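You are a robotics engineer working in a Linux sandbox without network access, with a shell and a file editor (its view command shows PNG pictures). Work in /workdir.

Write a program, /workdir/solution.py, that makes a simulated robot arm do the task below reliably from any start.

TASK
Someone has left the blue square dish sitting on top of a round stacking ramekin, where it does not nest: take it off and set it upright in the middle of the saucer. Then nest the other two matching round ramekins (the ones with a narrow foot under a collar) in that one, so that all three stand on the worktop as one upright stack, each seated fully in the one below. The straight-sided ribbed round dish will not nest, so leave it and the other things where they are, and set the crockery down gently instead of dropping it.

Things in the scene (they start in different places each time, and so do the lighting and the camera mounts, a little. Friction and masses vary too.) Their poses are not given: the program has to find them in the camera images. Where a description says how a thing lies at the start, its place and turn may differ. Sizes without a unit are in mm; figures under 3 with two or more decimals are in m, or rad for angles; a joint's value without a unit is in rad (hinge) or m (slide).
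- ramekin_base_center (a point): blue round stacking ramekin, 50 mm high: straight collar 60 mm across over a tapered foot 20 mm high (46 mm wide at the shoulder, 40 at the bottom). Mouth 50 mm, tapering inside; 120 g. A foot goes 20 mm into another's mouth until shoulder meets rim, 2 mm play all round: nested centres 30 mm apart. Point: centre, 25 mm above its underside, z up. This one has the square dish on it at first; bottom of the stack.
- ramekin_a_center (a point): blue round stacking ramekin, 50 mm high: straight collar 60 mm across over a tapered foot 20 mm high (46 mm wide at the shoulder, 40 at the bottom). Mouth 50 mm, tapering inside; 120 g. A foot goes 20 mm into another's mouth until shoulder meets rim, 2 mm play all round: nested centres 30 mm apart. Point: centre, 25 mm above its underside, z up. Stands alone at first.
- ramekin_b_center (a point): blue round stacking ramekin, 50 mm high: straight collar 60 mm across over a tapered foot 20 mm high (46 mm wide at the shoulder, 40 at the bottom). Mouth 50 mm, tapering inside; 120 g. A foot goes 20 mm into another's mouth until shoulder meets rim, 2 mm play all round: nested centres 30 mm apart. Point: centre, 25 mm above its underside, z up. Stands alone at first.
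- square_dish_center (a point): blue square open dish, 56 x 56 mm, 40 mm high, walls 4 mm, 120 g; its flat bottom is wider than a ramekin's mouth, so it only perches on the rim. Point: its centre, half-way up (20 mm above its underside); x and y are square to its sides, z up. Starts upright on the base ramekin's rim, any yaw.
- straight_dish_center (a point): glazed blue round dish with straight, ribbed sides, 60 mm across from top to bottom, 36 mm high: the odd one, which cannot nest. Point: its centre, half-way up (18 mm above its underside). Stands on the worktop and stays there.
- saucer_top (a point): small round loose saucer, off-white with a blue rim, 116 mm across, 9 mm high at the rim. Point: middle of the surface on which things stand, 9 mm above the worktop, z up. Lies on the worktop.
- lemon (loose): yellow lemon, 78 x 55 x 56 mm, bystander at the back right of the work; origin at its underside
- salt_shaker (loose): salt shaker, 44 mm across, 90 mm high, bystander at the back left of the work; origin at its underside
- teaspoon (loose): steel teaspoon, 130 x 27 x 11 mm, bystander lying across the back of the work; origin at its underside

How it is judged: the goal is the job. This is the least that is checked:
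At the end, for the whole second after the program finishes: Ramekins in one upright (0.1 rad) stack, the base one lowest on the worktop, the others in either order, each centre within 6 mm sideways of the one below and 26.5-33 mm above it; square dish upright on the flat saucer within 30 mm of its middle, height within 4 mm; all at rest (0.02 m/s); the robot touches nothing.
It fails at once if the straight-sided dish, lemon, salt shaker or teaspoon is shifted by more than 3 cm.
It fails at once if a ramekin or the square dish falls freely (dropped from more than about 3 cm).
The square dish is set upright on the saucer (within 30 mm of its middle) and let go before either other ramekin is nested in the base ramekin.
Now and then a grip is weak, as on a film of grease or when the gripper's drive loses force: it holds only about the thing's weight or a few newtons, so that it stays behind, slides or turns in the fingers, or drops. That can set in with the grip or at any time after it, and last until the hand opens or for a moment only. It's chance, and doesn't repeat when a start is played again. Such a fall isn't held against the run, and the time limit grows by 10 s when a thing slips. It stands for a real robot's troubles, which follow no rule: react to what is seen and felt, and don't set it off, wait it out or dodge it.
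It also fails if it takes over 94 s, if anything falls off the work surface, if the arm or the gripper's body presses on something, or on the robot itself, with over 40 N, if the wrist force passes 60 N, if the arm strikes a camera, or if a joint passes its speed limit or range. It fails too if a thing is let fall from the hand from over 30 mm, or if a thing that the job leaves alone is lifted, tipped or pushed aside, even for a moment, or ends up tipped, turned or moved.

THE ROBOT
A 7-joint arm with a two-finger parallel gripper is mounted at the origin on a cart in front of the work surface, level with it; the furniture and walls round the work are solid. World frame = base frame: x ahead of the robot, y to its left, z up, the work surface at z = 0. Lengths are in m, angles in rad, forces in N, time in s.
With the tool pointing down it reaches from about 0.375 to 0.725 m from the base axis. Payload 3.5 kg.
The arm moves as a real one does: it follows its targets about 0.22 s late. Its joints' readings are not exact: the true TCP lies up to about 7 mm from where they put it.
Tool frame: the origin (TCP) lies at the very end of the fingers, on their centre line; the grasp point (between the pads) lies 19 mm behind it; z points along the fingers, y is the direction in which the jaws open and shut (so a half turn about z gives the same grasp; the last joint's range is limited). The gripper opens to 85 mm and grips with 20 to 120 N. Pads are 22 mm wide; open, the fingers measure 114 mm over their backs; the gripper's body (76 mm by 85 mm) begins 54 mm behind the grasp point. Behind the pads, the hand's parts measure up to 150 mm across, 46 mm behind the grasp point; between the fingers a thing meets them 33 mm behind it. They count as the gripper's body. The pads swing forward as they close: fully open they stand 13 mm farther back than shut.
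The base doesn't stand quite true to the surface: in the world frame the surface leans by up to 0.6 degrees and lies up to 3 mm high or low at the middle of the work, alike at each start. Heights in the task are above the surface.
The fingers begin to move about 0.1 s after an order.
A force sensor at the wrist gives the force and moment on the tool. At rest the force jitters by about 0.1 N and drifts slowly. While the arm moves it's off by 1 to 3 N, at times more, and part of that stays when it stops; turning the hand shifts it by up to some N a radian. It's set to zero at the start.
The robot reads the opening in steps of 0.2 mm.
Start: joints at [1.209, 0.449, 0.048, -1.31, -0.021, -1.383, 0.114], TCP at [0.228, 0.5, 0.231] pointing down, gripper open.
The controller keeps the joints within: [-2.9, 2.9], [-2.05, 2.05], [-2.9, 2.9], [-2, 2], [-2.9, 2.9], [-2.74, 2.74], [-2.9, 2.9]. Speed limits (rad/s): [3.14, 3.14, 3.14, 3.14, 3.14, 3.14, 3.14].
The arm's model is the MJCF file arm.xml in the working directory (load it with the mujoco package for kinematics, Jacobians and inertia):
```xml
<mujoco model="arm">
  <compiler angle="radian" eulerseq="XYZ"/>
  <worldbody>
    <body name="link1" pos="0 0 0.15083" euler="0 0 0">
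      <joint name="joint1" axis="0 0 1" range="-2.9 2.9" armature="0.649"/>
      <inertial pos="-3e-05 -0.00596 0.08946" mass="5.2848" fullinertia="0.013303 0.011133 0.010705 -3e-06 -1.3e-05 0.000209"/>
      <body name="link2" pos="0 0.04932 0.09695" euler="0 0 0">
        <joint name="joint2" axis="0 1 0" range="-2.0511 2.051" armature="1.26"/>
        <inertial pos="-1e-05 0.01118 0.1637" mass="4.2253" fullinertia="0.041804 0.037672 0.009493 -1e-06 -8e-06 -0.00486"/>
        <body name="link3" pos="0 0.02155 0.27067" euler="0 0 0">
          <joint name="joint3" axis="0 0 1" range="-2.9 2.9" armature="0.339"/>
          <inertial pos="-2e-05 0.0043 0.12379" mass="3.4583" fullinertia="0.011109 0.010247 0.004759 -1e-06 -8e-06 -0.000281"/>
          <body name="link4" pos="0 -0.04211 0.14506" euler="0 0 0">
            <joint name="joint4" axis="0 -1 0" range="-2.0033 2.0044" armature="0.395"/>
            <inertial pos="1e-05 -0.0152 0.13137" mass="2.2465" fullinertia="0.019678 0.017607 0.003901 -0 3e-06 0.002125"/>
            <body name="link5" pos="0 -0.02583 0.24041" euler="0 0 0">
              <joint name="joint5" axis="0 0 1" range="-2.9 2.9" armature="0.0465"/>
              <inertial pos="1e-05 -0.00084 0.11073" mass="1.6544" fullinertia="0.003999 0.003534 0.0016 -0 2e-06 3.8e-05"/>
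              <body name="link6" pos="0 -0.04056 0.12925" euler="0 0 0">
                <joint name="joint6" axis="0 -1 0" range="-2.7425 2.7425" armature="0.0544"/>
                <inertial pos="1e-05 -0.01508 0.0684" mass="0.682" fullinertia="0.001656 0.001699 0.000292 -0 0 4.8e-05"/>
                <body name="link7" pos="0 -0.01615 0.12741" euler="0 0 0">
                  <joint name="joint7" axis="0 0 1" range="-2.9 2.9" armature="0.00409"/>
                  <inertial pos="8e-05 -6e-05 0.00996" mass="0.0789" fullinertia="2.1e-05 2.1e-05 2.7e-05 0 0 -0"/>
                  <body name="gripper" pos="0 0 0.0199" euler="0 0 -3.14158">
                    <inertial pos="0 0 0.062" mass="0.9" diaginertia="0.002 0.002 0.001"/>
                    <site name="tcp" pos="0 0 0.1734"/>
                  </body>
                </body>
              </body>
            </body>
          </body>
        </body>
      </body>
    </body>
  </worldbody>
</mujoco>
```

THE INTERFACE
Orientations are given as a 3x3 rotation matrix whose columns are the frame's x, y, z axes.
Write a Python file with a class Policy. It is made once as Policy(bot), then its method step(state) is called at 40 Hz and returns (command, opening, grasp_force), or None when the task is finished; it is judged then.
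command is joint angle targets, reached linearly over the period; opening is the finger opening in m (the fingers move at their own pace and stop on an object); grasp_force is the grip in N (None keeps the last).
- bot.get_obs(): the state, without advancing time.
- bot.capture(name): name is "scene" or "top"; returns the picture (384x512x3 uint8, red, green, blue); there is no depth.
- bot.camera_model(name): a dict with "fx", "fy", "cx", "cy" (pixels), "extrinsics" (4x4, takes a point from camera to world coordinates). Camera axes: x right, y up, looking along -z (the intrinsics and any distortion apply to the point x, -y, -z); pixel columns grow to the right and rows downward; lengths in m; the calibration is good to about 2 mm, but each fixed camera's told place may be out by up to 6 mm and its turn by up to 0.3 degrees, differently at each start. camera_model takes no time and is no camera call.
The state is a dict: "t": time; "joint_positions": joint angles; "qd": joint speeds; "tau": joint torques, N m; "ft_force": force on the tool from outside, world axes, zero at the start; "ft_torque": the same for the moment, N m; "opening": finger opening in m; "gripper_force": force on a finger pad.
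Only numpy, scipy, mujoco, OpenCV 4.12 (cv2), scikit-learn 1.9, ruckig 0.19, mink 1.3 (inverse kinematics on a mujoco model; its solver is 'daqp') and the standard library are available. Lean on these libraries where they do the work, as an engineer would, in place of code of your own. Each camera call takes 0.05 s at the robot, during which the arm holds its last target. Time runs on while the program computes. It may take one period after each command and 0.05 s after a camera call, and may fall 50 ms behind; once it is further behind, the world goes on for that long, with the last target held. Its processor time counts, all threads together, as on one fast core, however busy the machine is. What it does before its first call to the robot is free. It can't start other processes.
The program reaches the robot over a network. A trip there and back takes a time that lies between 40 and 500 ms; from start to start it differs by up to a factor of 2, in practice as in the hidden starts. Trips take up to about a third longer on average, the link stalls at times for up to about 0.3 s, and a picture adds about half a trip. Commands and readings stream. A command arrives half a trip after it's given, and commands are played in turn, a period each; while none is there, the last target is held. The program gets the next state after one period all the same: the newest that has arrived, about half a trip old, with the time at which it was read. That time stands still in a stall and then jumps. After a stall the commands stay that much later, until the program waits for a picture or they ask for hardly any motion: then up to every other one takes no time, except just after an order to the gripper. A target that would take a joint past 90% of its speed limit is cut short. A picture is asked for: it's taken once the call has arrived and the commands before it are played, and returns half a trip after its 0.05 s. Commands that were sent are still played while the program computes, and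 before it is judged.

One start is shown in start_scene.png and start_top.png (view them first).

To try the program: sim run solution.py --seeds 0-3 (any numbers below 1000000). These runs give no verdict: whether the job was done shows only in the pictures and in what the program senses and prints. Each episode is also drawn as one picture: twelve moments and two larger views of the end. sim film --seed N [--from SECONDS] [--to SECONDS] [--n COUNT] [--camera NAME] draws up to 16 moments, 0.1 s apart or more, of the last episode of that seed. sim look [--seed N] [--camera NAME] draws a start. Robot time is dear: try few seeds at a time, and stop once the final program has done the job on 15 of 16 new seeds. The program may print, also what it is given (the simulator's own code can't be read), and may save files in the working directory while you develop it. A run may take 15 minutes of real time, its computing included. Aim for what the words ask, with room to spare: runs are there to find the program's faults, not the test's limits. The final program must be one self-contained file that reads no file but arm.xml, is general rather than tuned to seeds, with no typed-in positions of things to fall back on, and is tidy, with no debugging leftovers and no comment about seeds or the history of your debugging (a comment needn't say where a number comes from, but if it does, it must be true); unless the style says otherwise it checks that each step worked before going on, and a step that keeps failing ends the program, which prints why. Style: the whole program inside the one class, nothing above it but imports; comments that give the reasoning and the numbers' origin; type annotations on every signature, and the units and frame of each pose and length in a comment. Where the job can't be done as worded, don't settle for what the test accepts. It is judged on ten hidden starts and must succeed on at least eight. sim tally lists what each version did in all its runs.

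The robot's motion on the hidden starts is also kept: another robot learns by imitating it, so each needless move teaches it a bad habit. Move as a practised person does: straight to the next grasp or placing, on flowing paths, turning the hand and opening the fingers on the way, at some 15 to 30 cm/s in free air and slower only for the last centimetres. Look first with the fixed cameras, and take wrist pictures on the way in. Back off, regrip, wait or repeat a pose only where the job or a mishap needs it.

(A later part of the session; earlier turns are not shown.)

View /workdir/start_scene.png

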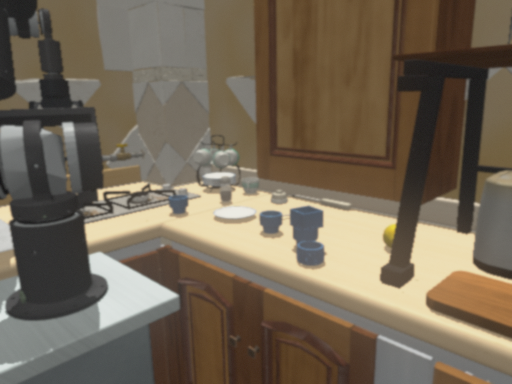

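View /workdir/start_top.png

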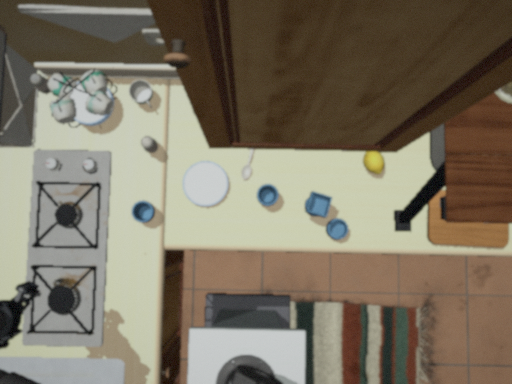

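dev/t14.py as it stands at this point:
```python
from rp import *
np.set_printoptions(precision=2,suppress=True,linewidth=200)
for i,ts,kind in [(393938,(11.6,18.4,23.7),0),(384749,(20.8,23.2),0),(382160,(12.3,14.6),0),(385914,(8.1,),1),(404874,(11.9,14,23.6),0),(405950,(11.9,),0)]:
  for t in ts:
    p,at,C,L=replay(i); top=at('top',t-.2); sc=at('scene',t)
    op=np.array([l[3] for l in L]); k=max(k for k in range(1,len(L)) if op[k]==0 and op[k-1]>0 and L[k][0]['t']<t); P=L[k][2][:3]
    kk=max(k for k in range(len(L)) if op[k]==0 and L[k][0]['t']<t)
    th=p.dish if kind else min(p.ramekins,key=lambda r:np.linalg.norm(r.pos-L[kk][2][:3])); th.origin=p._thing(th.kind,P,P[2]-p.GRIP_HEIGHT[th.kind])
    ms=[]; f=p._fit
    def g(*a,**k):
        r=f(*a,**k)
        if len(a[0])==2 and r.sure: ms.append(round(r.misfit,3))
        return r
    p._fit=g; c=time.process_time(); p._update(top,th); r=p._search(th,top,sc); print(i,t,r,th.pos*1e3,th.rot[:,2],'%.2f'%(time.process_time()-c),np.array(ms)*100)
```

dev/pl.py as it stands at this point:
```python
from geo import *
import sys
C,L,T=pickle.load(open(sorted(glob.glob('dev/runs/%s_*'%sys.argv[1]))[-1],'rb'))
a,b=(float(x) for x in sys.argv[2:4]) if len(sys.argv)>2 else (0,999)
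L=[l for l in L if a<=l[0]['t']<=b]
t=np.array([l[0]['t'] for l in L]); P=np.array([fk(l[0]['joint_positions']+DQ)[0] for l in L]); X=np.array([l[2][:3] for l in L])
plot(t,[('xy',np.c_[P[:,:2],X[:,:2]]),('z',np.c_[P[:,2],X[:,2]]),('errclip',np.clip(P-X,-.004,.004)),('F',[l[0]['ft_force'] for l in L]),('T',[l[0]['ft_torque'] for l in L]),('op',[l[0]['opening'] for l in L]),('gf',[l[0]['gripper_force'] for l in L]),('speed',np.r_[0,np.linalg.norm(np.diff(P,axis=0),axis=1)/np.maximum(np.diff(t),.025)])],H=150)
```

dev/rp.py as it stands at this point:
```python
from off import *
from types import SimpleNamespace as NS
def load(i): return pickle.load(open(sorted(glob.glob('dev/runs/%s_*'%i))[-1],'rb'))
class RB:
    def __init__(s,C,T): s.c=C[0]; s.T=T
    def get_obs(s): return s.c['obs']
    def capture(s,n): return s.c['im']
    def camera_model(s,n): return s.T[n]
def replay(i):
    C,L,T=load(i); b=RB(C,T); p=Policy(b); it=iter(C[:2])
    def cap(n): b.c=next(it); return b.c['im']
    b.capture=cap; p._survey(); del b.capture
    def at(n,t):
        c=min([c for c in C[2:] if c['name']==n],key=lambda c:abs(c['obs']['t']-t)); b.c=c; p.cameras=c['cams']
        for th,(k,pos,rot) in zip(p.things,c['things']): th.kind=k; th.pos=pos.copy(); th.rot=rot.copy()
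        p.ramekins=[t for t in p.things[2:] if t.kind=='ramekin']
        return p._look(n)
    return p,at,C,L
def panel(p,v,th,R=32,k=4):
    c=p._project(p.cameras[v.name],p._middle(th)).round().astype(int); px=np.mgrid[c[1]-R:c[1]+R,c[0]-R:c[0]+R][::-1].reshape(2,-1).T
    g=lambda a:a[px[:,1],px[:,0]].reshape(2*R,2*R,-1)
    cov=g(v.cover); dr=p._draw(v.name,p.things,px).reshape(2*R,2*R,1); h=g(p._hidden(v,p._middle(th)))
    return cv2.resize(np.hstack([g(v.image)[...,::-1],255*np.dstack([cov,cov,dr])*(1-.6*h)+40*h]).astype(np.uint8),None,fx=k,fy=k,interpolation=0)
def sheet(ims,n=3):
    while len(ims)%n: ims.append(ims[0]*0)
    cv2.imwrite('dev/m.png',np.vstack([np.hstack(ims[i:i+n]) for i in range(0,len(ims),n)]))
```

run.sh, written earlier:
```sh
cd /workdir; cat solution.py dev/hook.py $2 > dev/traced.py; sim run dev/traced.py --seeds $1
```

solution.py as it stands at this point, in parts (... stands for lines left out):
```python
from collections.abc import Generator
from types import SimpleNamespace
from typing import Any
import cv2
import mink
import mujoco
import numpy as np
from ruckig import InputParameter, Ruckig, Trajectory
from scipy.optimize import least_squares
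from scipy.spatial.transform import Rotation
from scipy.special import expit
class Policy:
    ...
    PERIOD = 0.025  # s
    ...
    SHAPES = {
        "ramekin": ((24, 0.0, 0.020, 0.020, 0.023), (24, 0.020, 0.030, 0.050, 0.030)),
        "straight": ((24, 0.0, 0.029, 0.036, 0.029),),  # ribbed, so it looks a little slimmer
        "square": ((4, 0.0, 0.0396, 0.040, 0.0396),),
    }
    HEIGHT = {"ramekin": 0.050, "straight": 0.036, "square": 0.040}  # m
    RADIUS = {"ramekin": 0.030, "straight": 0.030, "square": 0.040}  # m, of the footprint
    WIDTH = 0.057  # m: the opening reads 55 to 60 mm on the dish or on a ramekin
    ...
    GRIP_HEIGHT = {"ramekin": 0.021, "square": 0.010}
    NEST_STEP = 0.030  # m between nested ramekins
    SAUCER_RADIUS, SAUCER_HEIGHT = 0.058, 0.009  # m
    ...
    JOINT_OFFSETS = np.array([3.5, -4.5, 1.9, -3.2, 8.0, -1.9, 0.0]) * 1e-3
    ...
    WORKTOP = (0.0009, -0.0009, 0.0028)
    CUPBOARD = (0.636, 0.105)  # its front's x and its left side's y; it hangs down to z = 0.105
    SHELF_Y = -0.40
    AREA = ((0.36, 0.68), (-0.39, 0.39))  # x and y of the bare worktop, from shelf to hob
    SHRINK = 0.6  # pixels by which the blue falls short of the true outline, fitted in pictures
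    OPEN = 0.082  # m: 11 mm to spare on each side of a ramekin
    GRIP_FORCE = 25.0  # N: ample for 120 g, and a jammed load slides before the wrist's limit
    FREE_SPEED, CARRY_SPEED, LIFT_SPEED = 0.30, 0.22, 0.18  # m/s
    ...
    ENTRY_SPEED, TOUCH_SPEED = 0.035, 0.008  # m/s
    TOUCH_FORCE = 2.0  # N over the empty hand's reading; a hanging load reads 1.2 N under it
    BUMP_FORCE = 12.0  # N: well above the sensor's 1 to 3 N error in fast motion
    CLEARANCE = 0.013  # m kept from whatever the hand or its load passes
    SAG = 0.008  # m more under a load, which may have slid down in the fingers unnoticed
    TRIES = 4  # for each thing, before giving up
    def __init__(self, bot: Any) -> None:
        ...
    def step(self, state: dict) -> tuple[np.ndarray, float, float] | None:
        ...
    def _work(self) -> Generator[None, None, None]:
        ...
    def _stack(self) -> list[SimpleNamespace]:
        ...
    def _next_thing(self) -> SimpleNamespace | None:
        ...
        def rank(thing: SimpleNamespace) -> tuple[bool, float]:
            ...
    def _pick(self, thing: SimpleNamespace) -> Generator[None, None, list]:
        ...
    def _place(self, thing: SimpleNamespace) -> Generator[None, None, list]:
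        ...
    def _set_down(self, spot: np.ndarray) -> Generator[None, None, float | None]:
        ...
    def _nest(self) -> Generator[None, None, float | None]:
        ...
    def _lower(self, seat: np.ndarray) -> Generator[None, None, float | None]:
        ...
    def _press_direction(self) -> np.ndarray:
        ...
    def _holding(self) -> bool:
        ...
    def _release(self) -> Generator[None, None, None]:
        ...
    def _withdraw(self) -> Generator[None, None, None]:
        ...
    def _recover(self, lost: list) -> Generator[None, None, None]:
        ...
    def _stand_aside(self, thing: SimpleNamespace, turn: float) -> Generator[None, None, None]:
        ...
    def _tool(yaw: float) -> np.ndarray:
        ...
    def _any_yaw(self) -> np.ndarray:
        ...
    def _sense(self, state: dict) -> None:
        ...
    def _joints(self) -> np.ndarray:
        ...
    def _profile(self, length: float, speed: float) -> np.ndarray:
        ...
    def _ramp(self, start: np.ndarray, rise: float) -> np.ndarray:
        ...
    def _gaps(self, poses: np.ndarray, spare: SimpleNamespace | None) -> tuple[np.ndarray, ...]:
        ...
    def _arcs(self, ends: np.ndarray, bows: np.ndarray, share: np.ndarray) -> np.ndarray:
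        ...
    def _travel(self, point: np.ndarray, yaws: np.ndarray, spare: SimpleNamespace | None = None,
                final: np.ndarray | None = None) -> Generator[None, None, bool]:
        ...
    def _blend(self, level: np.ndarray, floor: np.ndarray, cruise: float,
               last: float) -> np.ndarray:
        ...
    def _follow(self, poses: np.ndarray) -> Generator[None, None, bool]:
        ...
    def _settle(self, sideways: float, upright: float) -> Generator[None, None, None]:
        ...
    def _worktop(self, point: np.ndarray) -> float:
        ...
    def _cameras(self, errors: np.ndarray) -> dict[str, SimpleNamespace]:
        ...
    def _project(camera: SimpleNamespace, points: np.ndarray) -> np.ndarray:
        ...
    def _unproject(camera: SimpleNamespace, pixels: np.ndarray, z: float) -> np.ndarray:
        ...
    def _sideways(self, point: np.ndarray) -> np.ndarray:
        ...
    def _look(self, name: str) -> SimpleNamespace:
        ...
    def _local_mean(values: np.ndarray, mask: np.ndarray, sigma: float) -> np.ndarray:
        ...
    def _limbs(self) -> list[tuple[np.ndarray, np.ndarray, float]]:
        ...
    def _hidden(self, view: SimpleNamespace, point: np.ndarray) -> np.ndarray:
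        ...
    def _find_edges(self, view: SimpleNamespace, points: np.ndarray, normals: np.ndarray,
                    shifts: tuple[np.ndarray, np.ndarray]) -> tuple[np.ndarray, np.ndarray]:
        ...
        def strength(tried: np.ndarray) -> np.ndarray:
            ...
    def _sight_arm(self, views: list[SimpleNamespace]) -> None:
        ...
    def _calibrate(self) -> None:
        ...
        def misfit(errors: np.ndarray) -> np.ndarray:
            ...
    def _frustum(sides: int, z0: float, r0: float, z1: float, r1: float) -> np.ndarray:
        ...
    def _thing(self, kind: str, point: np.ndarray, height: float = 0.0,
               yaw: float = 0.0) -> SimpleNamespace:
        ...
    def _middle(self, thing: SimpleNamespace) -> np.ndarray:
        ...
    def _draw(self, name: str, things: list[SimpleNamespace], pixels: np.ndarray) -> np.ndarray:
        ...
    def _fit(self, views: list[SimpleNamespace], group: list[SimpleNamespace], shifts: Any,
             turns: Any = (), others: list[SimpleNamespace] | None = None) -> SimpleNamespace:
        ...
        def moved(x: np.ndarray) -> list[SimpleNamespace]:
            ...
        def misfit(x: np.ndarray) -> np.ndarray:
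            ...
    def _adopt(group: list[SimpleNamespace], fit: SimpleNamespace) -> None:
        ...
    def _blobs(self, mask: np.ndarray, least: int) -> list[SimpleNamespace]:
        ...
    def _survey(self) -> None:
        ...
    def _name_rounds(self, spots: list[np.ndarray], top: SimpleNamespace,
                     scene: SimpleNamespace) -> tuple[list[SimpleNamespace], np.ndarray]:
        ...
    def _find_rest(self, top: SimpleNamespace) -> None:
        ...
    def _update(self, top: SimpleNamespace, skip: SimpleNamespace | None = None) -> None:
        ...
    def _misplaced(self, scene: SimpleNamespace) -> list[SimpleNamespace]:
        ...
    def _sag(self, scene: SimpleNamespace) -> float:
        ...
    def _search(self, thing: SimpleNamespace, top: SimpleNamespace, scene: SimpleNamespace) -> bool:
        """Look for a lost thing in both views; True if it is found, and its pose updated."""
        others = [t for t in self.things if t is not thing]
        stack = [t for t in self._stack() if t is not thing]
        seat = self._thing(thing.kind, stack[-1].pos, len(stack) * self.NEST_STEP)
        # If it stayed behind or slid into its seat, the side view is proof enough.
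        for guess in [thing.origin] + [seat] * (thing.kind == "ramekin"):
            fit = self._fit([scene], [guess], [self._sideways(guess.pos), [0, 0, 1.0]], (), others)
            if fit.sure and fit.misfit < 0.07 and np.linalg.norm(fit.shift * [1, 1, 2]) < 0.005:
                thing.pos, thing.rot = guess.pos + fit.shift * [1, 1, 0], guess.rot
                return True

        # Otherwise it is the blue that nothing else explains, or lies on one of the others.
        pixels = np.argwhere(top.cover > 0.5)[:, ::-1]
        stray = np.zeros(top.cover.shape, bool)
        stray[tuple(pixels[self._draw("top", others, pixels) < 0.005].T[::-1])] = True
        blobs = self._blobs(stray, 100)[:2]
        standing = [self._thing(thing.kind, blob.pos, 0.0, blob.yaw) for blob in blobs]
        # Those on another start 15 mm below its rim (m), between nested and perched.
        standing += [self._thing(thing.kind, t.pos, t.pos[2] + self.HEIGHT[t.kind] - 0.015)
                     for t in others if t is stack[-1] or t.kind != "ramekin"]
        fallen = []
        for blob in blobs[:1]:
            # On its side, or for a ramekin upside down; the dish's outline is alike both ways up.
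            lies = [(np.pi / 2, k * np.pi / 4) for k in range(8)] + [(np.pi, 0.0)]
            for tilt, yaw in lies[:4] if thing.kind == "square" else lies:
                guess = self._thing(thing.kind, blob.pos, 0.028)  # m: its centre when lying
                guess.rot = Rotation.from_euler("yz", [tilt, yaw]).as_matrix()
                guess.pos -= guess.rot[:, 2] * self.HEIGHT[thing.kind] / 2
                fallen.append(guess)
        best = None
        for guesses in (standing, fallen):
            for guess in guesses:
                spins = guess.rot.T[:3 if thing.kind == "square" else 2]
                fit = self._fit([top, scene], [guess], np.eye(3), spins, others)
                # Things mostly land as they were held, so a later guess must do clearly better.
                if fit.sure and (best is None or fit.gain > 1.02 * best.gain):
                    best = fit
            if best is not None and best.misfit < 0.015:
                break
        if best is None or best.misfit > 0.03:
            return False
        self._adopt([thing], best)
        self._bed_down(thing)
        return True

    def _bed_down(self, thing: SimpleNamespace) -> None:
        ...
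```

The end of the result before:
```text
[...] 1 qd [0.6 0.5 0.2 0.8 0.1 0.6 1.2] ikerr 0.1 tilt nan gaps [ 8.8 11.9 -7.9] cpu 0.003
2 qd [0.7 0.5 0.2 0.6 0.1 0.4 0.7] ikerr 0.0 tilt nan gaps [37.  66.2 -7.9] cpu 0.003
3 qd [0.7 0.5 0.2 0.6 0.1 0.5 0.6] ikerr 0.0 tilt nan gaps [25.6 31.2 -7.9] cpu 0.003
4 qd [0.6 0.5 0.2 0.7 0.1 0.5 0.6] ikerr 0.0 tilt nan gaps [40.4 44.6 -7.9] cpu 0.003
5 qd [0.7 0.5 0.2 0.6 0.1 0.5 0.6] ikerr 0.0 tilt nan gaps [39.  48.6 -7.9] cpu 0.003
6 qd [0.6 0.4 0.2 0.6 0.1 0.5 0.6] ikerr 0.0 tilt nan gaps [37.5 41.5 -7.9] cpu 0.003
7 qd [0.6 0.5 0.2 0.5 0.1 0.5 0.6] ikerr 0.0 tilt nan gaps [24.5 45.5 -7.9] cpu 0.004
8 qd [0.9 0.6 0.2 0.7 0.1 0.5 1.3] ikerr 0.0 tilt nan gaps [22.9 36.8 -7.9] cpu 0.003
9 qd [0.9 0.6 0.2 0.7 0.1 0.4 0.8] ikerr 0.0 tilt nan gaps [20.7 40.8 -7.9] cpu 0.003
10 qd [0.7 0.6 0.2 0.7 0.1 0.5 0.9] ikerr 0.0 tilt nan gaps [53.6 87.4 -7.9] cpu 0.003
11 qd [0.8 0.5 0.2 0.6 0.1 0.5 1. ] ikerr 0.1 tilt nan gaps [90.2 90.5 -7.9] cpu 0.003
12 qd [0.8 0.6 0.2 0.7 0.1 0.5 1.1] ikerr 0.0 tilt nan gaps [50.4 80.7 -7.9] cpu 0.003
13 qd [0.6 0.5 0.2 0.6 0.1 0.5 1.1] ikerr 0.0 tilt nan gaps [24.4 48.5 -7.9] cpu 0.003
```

```bash
cd /workdir; sed -e 's/for i,ts,kind in .*/for i,ts,kind in [(393938,(23.7,),0)]:/' -e "s/        if len(a\[0\])==2.*/        print([v.name for v in a[0]],a[1][0].pos*1e3,r.shift*1e3,r.misfit,r.gain,r.sure)/" dev/t14.py > dev/t15.py; python dev/t15.py
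```

```text
['top'] [518.71 174.77   0.93] [-0.07  0.12  0.  ] 0.0023390755894757533 321.900392763341 True
['top'] [437.44  48.53   0.65] [-9.92  6.85  0.  ] 0.022711937959416013 333.5038333352659 True
['scene'] [451.45  45.24  45.4 ] [-18.13  15.63 -16.71] 0.007459046754430006 24.018554864463656 False
['scene'] [427.52  55.38  30.67] [ 0.56 -0.46 -0.19] 0.010018254523054495 26.28697126009797 False
['top', 'scene'] [427.52  55.38  36.32] [ 0.72  1.07 -6.44] 0.00678284031242881 32.410239274107106 False
['top', 'scene'] [ 498.52 -117.57   34.07] [ -0.07   0.35 -35.56] 0.007145836707677215 -2.3083228671881786 False
['top', 'scene'] [401.82 323.99  23.89] [ 14.99  23.83 -16.13] 0.14220896124083618 -95.60015576742155 False
393938 23.7 False [451.41  45.24  44.78] [-0.54  0.16  0.83] 0.16 []
```

```bash
cd /workdir; python - <<'E'
s=open('solution.py').read()
a="            if fit.sure and fit.misfit < 0.07 and np.linalg.norm(fit.shift * [1, 1, 2]) < 0.005:\n"
assert a in s
s=s.replace(a,"""            # 20 pixels that nothing else explains will do, as others may stand behind it.
            if fit.gain > 20 and fit.misfit < 0.07 and np.linalg.norm(fit.shift * [1, 1, 2]) < 0.005:
""".replace("if fit.gain > 20 and fit.misfit < 0.07 and np.linalg.norm(fit.shift * [1, 1, 2]) < 0.005:","near = np.linalg.norm(fit.shift * [1, 1, 2]) < 0.005  # m; height also tells depth\n            if near and fit.gain > 20 and fit.misfit < 0.07:"))
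open('solution.py','w').write(s)
E
python dev/t14.py | cut -c1-80; awk 'length>100' solution.py; sh dev/run.sh 0; echo 4 > dev/which; sh dev/run.sh 15 dev/fault.py
```

```text
393938 11.6 True [415.42 -28.19  26.14] [-0.7   0.72  0.03] 0.41 [4.1 3.6 4.1 3.
393938 18.4 True [451.48  45.24  44.8 ] [-0.54  0.16  0.83] 0.18 [2.3]
393938 23.7 True [428.08  54.92  30.67] [0. 0. 1.] 0.07 []
384749 20.8 False [ 439.24 -136.71  102.9 ] [ 0. -0.  1.] 0.41 []
384749 23.2 True [ 413.76 -146.59   29.03] [ 0.44 -0.9  -0.04] 0.48 [3.  3.5 3.7
382160 12.3 False [443.97 -17.92  68.05] [0. 0. 1.] 0.35 []
382160 14.6 True [438.3    7.89   0.53] [0. 0. 1.] 0.14 [0.3]
385914 8.1 True [447.98 -37.22   0.39] [0. 0. 1.] 0.12 [0.8]
404874 11.9 False [577.68 101.7   65.63] [0. 0. 1.] 0.15 []
404874 14 True [583.63  98.68  34.55] [-0.1   0.07  0.99] 0.15 [2.2]
404874 23.6 True [ 462.83 -306.87   -0.76] [0. 0. 1.] 0.05 []
405950 11.9 True [463.31   5.34   1.  ] [0. 0. 1.] 0.04 []
seed 0: ran (22.28 s, 0.12 s of it while the program computed)
  peaks (forces smoothed over 0.04 s; joint_speed as a share of its limit): {'wrist_N': 12.5, 'joint_speed': 0.39}
  printed:
    3.1 sight 2 [-2.   2.7  0. ] at [580.6  98.  104.7] yaw 41
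    4.3 sight 2 [-0.3  0.4  0. ] at [579.1 101.2  61.2] yaw 41
    7.0 lower gap 0.2 [-0.3  0.   3.8] [0.9 0.4] hold [-0.1  0.  10.5]
    9.5 sight 2 [0.3 0.1 0. ] at [414.2  62.6  22.1] yaw 41
    9.5   fit ['scene'] ['squ']  [-1.5  1.  -0.1] mis 0.074 0.065 True
    12.5 lower gap 2.2 [-0.7  0.5  5.9] [0.8 0.6] hold [-0.8  0.  21.4]
    15.8 sight 2 [0.2 0.3 0. ] at [ 462.9 -307.1   21.1] yaw -9
    15.8   fit ['scene'] ['squ']  [-1.4  0.9 -0.2] mis 0.078 0.069 True
    15.8   fit ['scene'] ['ram']  [ 0.6 -0.6  3.3] mis 0.051 0.032 True
    19.8 lower gap 2.6 [-0.5  0.5  5.1] [0.2 1. ] hold [ 0.7  0.  21.7]
    21.0   fit ['scene'] ['squ']  [-1.5  1.  -0.3] mis 0.082 0.074 True
    21.0   fit ['scene'] ['ram']  [ 0.7 -0.6  1.6] mis 0.058 0.051 True
    Done at 21.0 s
    id 404874
seed 0 drawn, picture: /workdir/pics/film_42_0.png
1 run
seed 15: ran (26.12 s, 0.12 s of it while the program computed)
  peaks (forces smoothed over 0.04 s; joint_speed as a share of its limit): {'wrist_N': 19.58, 'joint_speed': 0.27}
  printed:
    ('off', (-0.004, -0.006))
    4.0 sight 2 [-1.1 -0.5  0. ] at [ 440.3 -226.3  103.3] yaw -61
    5.2 sight 2 [-0.1  0.2  0. ] at [ 439.4 -227.    60.1] yaw -61
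    7.8 lower gap -0.3 [0.2 0.3 4.6] [-0.7  0.7] hold [ 0.1  0.  10.4]
    11.3 sight 2 [ 0.1 -0.2  0. ] at [478.7 327.5  22.7] yaw -61
    15.5 lower gap 19.4 [-0.3 -0.9 10.8] [-0. -1.] hold [-0.3  0.  21.5]
    15.6   fit ['scene'] ['ram'] HELD [-2.2  2.8  1.3] mis 0.015 0.008 False
    17.6 lower gap -0.3 [-0.3  0.3  4.6] [ 0.1 -1. ] hold [-0.3  0.  21.5]
    20.3 sight 2 [0.1 0.2 0. ] at [437.7 -16.6  21.7] yaw -61
    23.6 lower gap 0.6 [ 0.  -0.5  3.7] [-0.5  0.8] hold [-0.2  0.  21.4]
    Done at 24.8 s
    id 384749
seed 15 drawn, picture: /workdir/pics/film_43_15.png
1 run
```

```bash
cd /workdir; python dev/pl.py 404874 10.5 21; cp dev/m.png dev/m2.png; cat > dev/t16.py <<'E'
from rp import *
np.set_printoptions(precision=1,suppress=True,linewidth=200)
ims=[]
for i in (404874,384749,378911,380167,389099,406223,405023,382160):
    p,at,C,L=replay(i); v=at('scene',999); st=sorted([t for t in p.things if t.kind=='ramekin'],key=lambda t:t.pos[2])
    fs=[p._fit([v],[t],[p._sideways(t.pos),[0,0,1]]) for t in (st[0],st[2])]
    print(i,'top-base',(fs[1].group[0].pos-fs[0].group[0].pos)*1e3,[f.sure for f in fs]); ims.append(panel(p,v,st[1],R=32,k=5))
sheet(ims,2)
E
python dev/t16.py
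```

View /workdir/dev/m.png

View /workdir/dev/m2.png

```text
404874 top-base [ 1.2 -1.1 62.5] [np.True_, np.True_]
384749 top-base [-0.3  0.4 59.7] [np.True_, np.True_]
378911 top-base [ 0.6 -0.1 58.9] [np.True_, np.True_]
380167 top-base [-0.  -0.1 60.3] [np.True_, np.True_]
389099 top-base [ 0.1 -0.3 60.9] [np.True_, np.True_]
406223 top-base [ 0.3 -0.5 60.4] [np.True_, np.True_]
405023 top-base [ 1.7 -0.6 60.3] [np.True_, np.True_]
382160 top-base [ 0.4 -0.4 61.4] [np.True_, np.True_]
```

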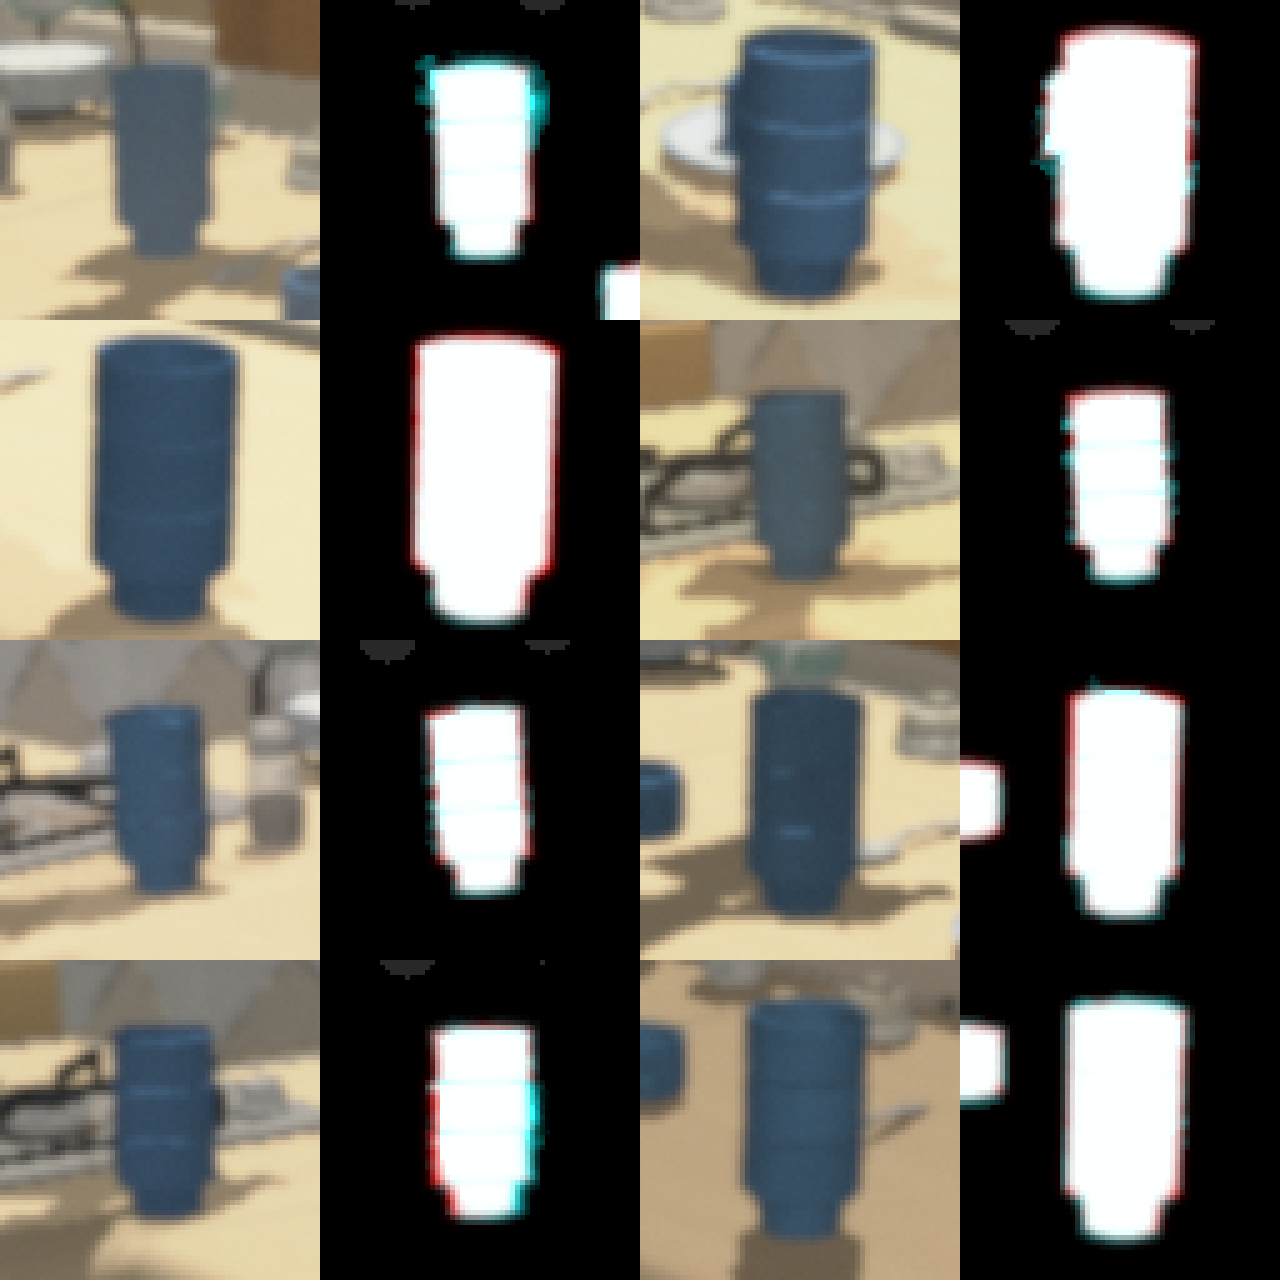

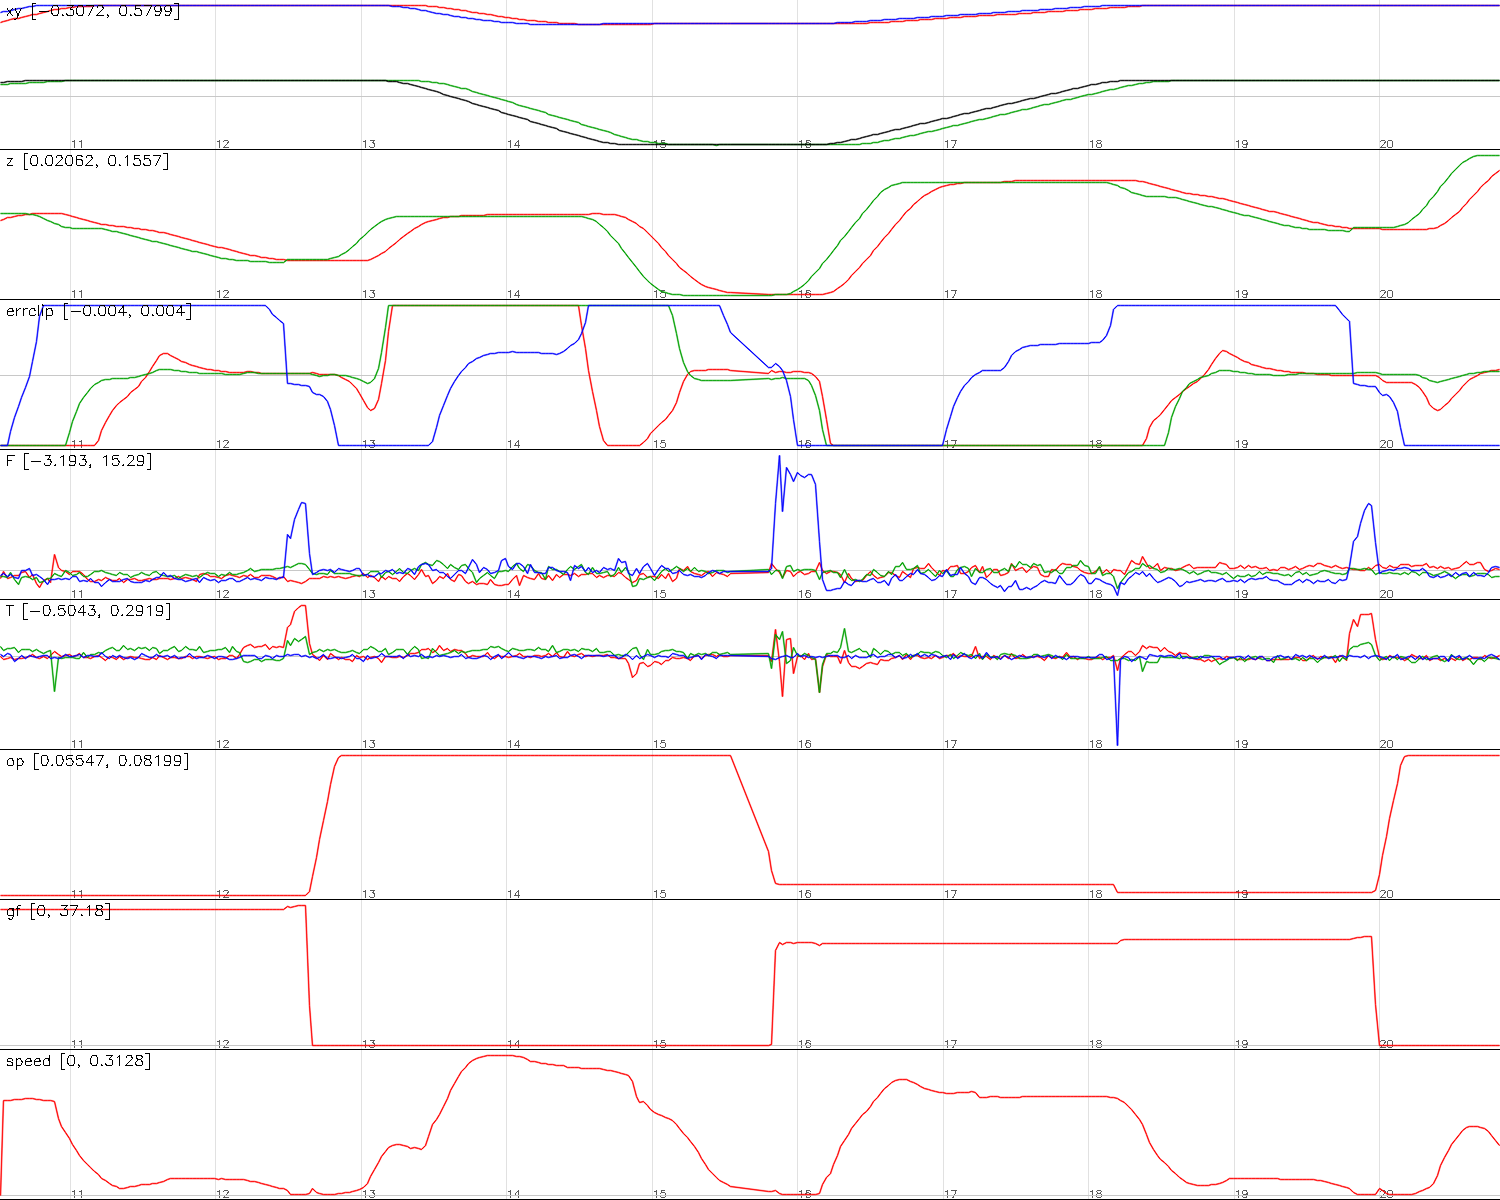

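```bash
cd /workdir; python - <<'E'
import sys; sys.path.insert(0,'dev')
from rp import *
np.set_printoptions(precision=1,suppress=True,linewidth=200)
C,L,T=load(404874)
for l in L:
    if 18.05<l[0]['t']<18.45 or 10.8<l[0]['t']<11:
        P,R=fk(l[0]['joint_positions']+DQ); print(l[0]['t'],P*1e3,np.degrees(np.arctan2(R[1,1],R[0,1])).round(),l[0]['ft_force'],(l[0]['ft_torque']*100).round(),round(l[0]['opening']*1e3,1),round(l[0]['gripper_force']))
for f in sorted(glob.glob('dev/runs/*'),key=lambda f:f[-14:])[-16:]:
    C,L,T=pickle.load(open(f,'rb')); print(f[9:15],[(round(l[0]['t'],1),(fk(l[0]['joint_positions'])[0]*1e3).round().tolist(),round(float(l[0]['ft_torque'][2]),2)) for l in L if abs(l[0]['ft_torque'][2])>.1][:4])
E
sim film --seed 0 --from 19 --to 22.2 --n 4
```

View /workdir/pics/film_42_0.png

```text
10.8167 [533.2  91.9  99.4] 48.0 [-1.3 -1.4 -1.1] [-0.  2.  0.] 55.5 36
10.8417 [538.3  93.1  99.5] 48.0 [-1.1 -1.  -1.8] [-1.  3.  0.] 55.5 36
10.8667 [543.4  94.4  99.4] 49.0 [-1.6 -1.  -1.1] [ 1.  3. -1.] 55.5 36
10.8917 [548.5  95.7  99.4] 49.0 [ 2.2 -0.3 -1.2] [  3. -20.  -1.] 55.5 36
10.9167 [552.6  96.7  99.2] 49.0 [ 0.4 -0.6 -1. ] [ 1. -1. -1.] 55.5 36
10.9417 [556.4  97.6  98.8] 49.0 [-0.  -0.7 -1.2] [ 0. -1. -1.] 55.5 36
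10.9667 [559.7  98.4  98.3] 50.0 [-0.1  0.  -1.1] [ 0. -1.  1.] 55.5 36
10.9917 [562.7  99.2  97.6] 50.0 [-0.5 -0.2 -1.2] [ 1. -1. -0.] 55.5 36
18.075 [556.5  26.3 131.2] -66.0 [ 0.4  0.6 -1.1] [-1. -1.  1.] 57.5 27
18.1 [558.   31.6 131.2] -67.0 [-0.3 -0.7 -1.4] [-2. -1.  1.] 57.5 27
18.125 [559.5  36.9 131.2] -68.0 [ 0.1 -0.3 -1.7] [-1. -0. -2.] 57.5 27
18.15 [561.   42.2 131.2] -69.0 [-0.4 -0.4 -1.7] [-1. -3. -1.] 57.5 27
18.175 [562.4  47.4 131.2] -70.0 [ 0.2 -0.7 -2.1] [ 0. -2. -0.] 57.5 27
18.2 [563.9  52.6 131.2] -71.0 [ 0.1 -2.3 -3.2] [ -8.  -2. -50.] 55.9 27
18.225 [565.4  57.7 131.2] -71.0 [ 0.1 -1.5 -1.5] [-1. -1. -2.] 55.9 28
18.25 [566.8  62.6 131.2] -72.0 [-0.4 -0.8 -1.8] [ 1. -1. -0.] 55.9 28
18.275 [568.2  67.4 131.1] -73.0 [ 0.6 -0.2 -1.1] [ 3. -2. -1.] 55.9 28
18.3 [569.6  71.9 131. ] -74.0 [ 1.4 -0.1 -0.8] [ 3. -2. -3.] 55.9 28
18.325 [571.   76.2 130.7] -74.0 [ 1.   0.4 -0.2] [ 1. -2. -1.] 55.9 28
18.35 [572.4  80.2 130.3] -75.0 [ 0.9  0.2 -0.4] [ 3.  0. -0.] 55.9 28
18.375 [573.8  83.9 129.8] -76.0 [ 1.9  1.  -0.2] [ 6. -9. -1.] 55.9 28
18.4 [574.7  87.  129.1] -76.0 [ 0.9  0.6 -0.8] [ 5. -3. -2.] 55.9 28
18.425 [575.3  89.8 128.3] -77.0 [ 0.3  0.7 -0.4] [ 6. -3.  1.] 55.9 28
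380167 []
405950 []
389099 []
380167 []
378911 []
405950 []
393938 [(10.0, [499.0, -211.0, 80.0], -0.1)]
382160 []
385914 []
405023 []
393938 []
380988 []
384749 []
404874 [(19.8, [572.0, 69.0, 134.0], 0.33), (19.8, [575.0, 76.0, 133.0], 0.16), (26.6, [572.0, 69.0, 134.0], 0.38), (27.0, [572.0, 71.0, 140.0], 0.11)]
404874 [(18.2, [566.0, 48.0, 130.0], -0.5)]
384749 []
picture: /workdir/pics/part_1_0.png
```

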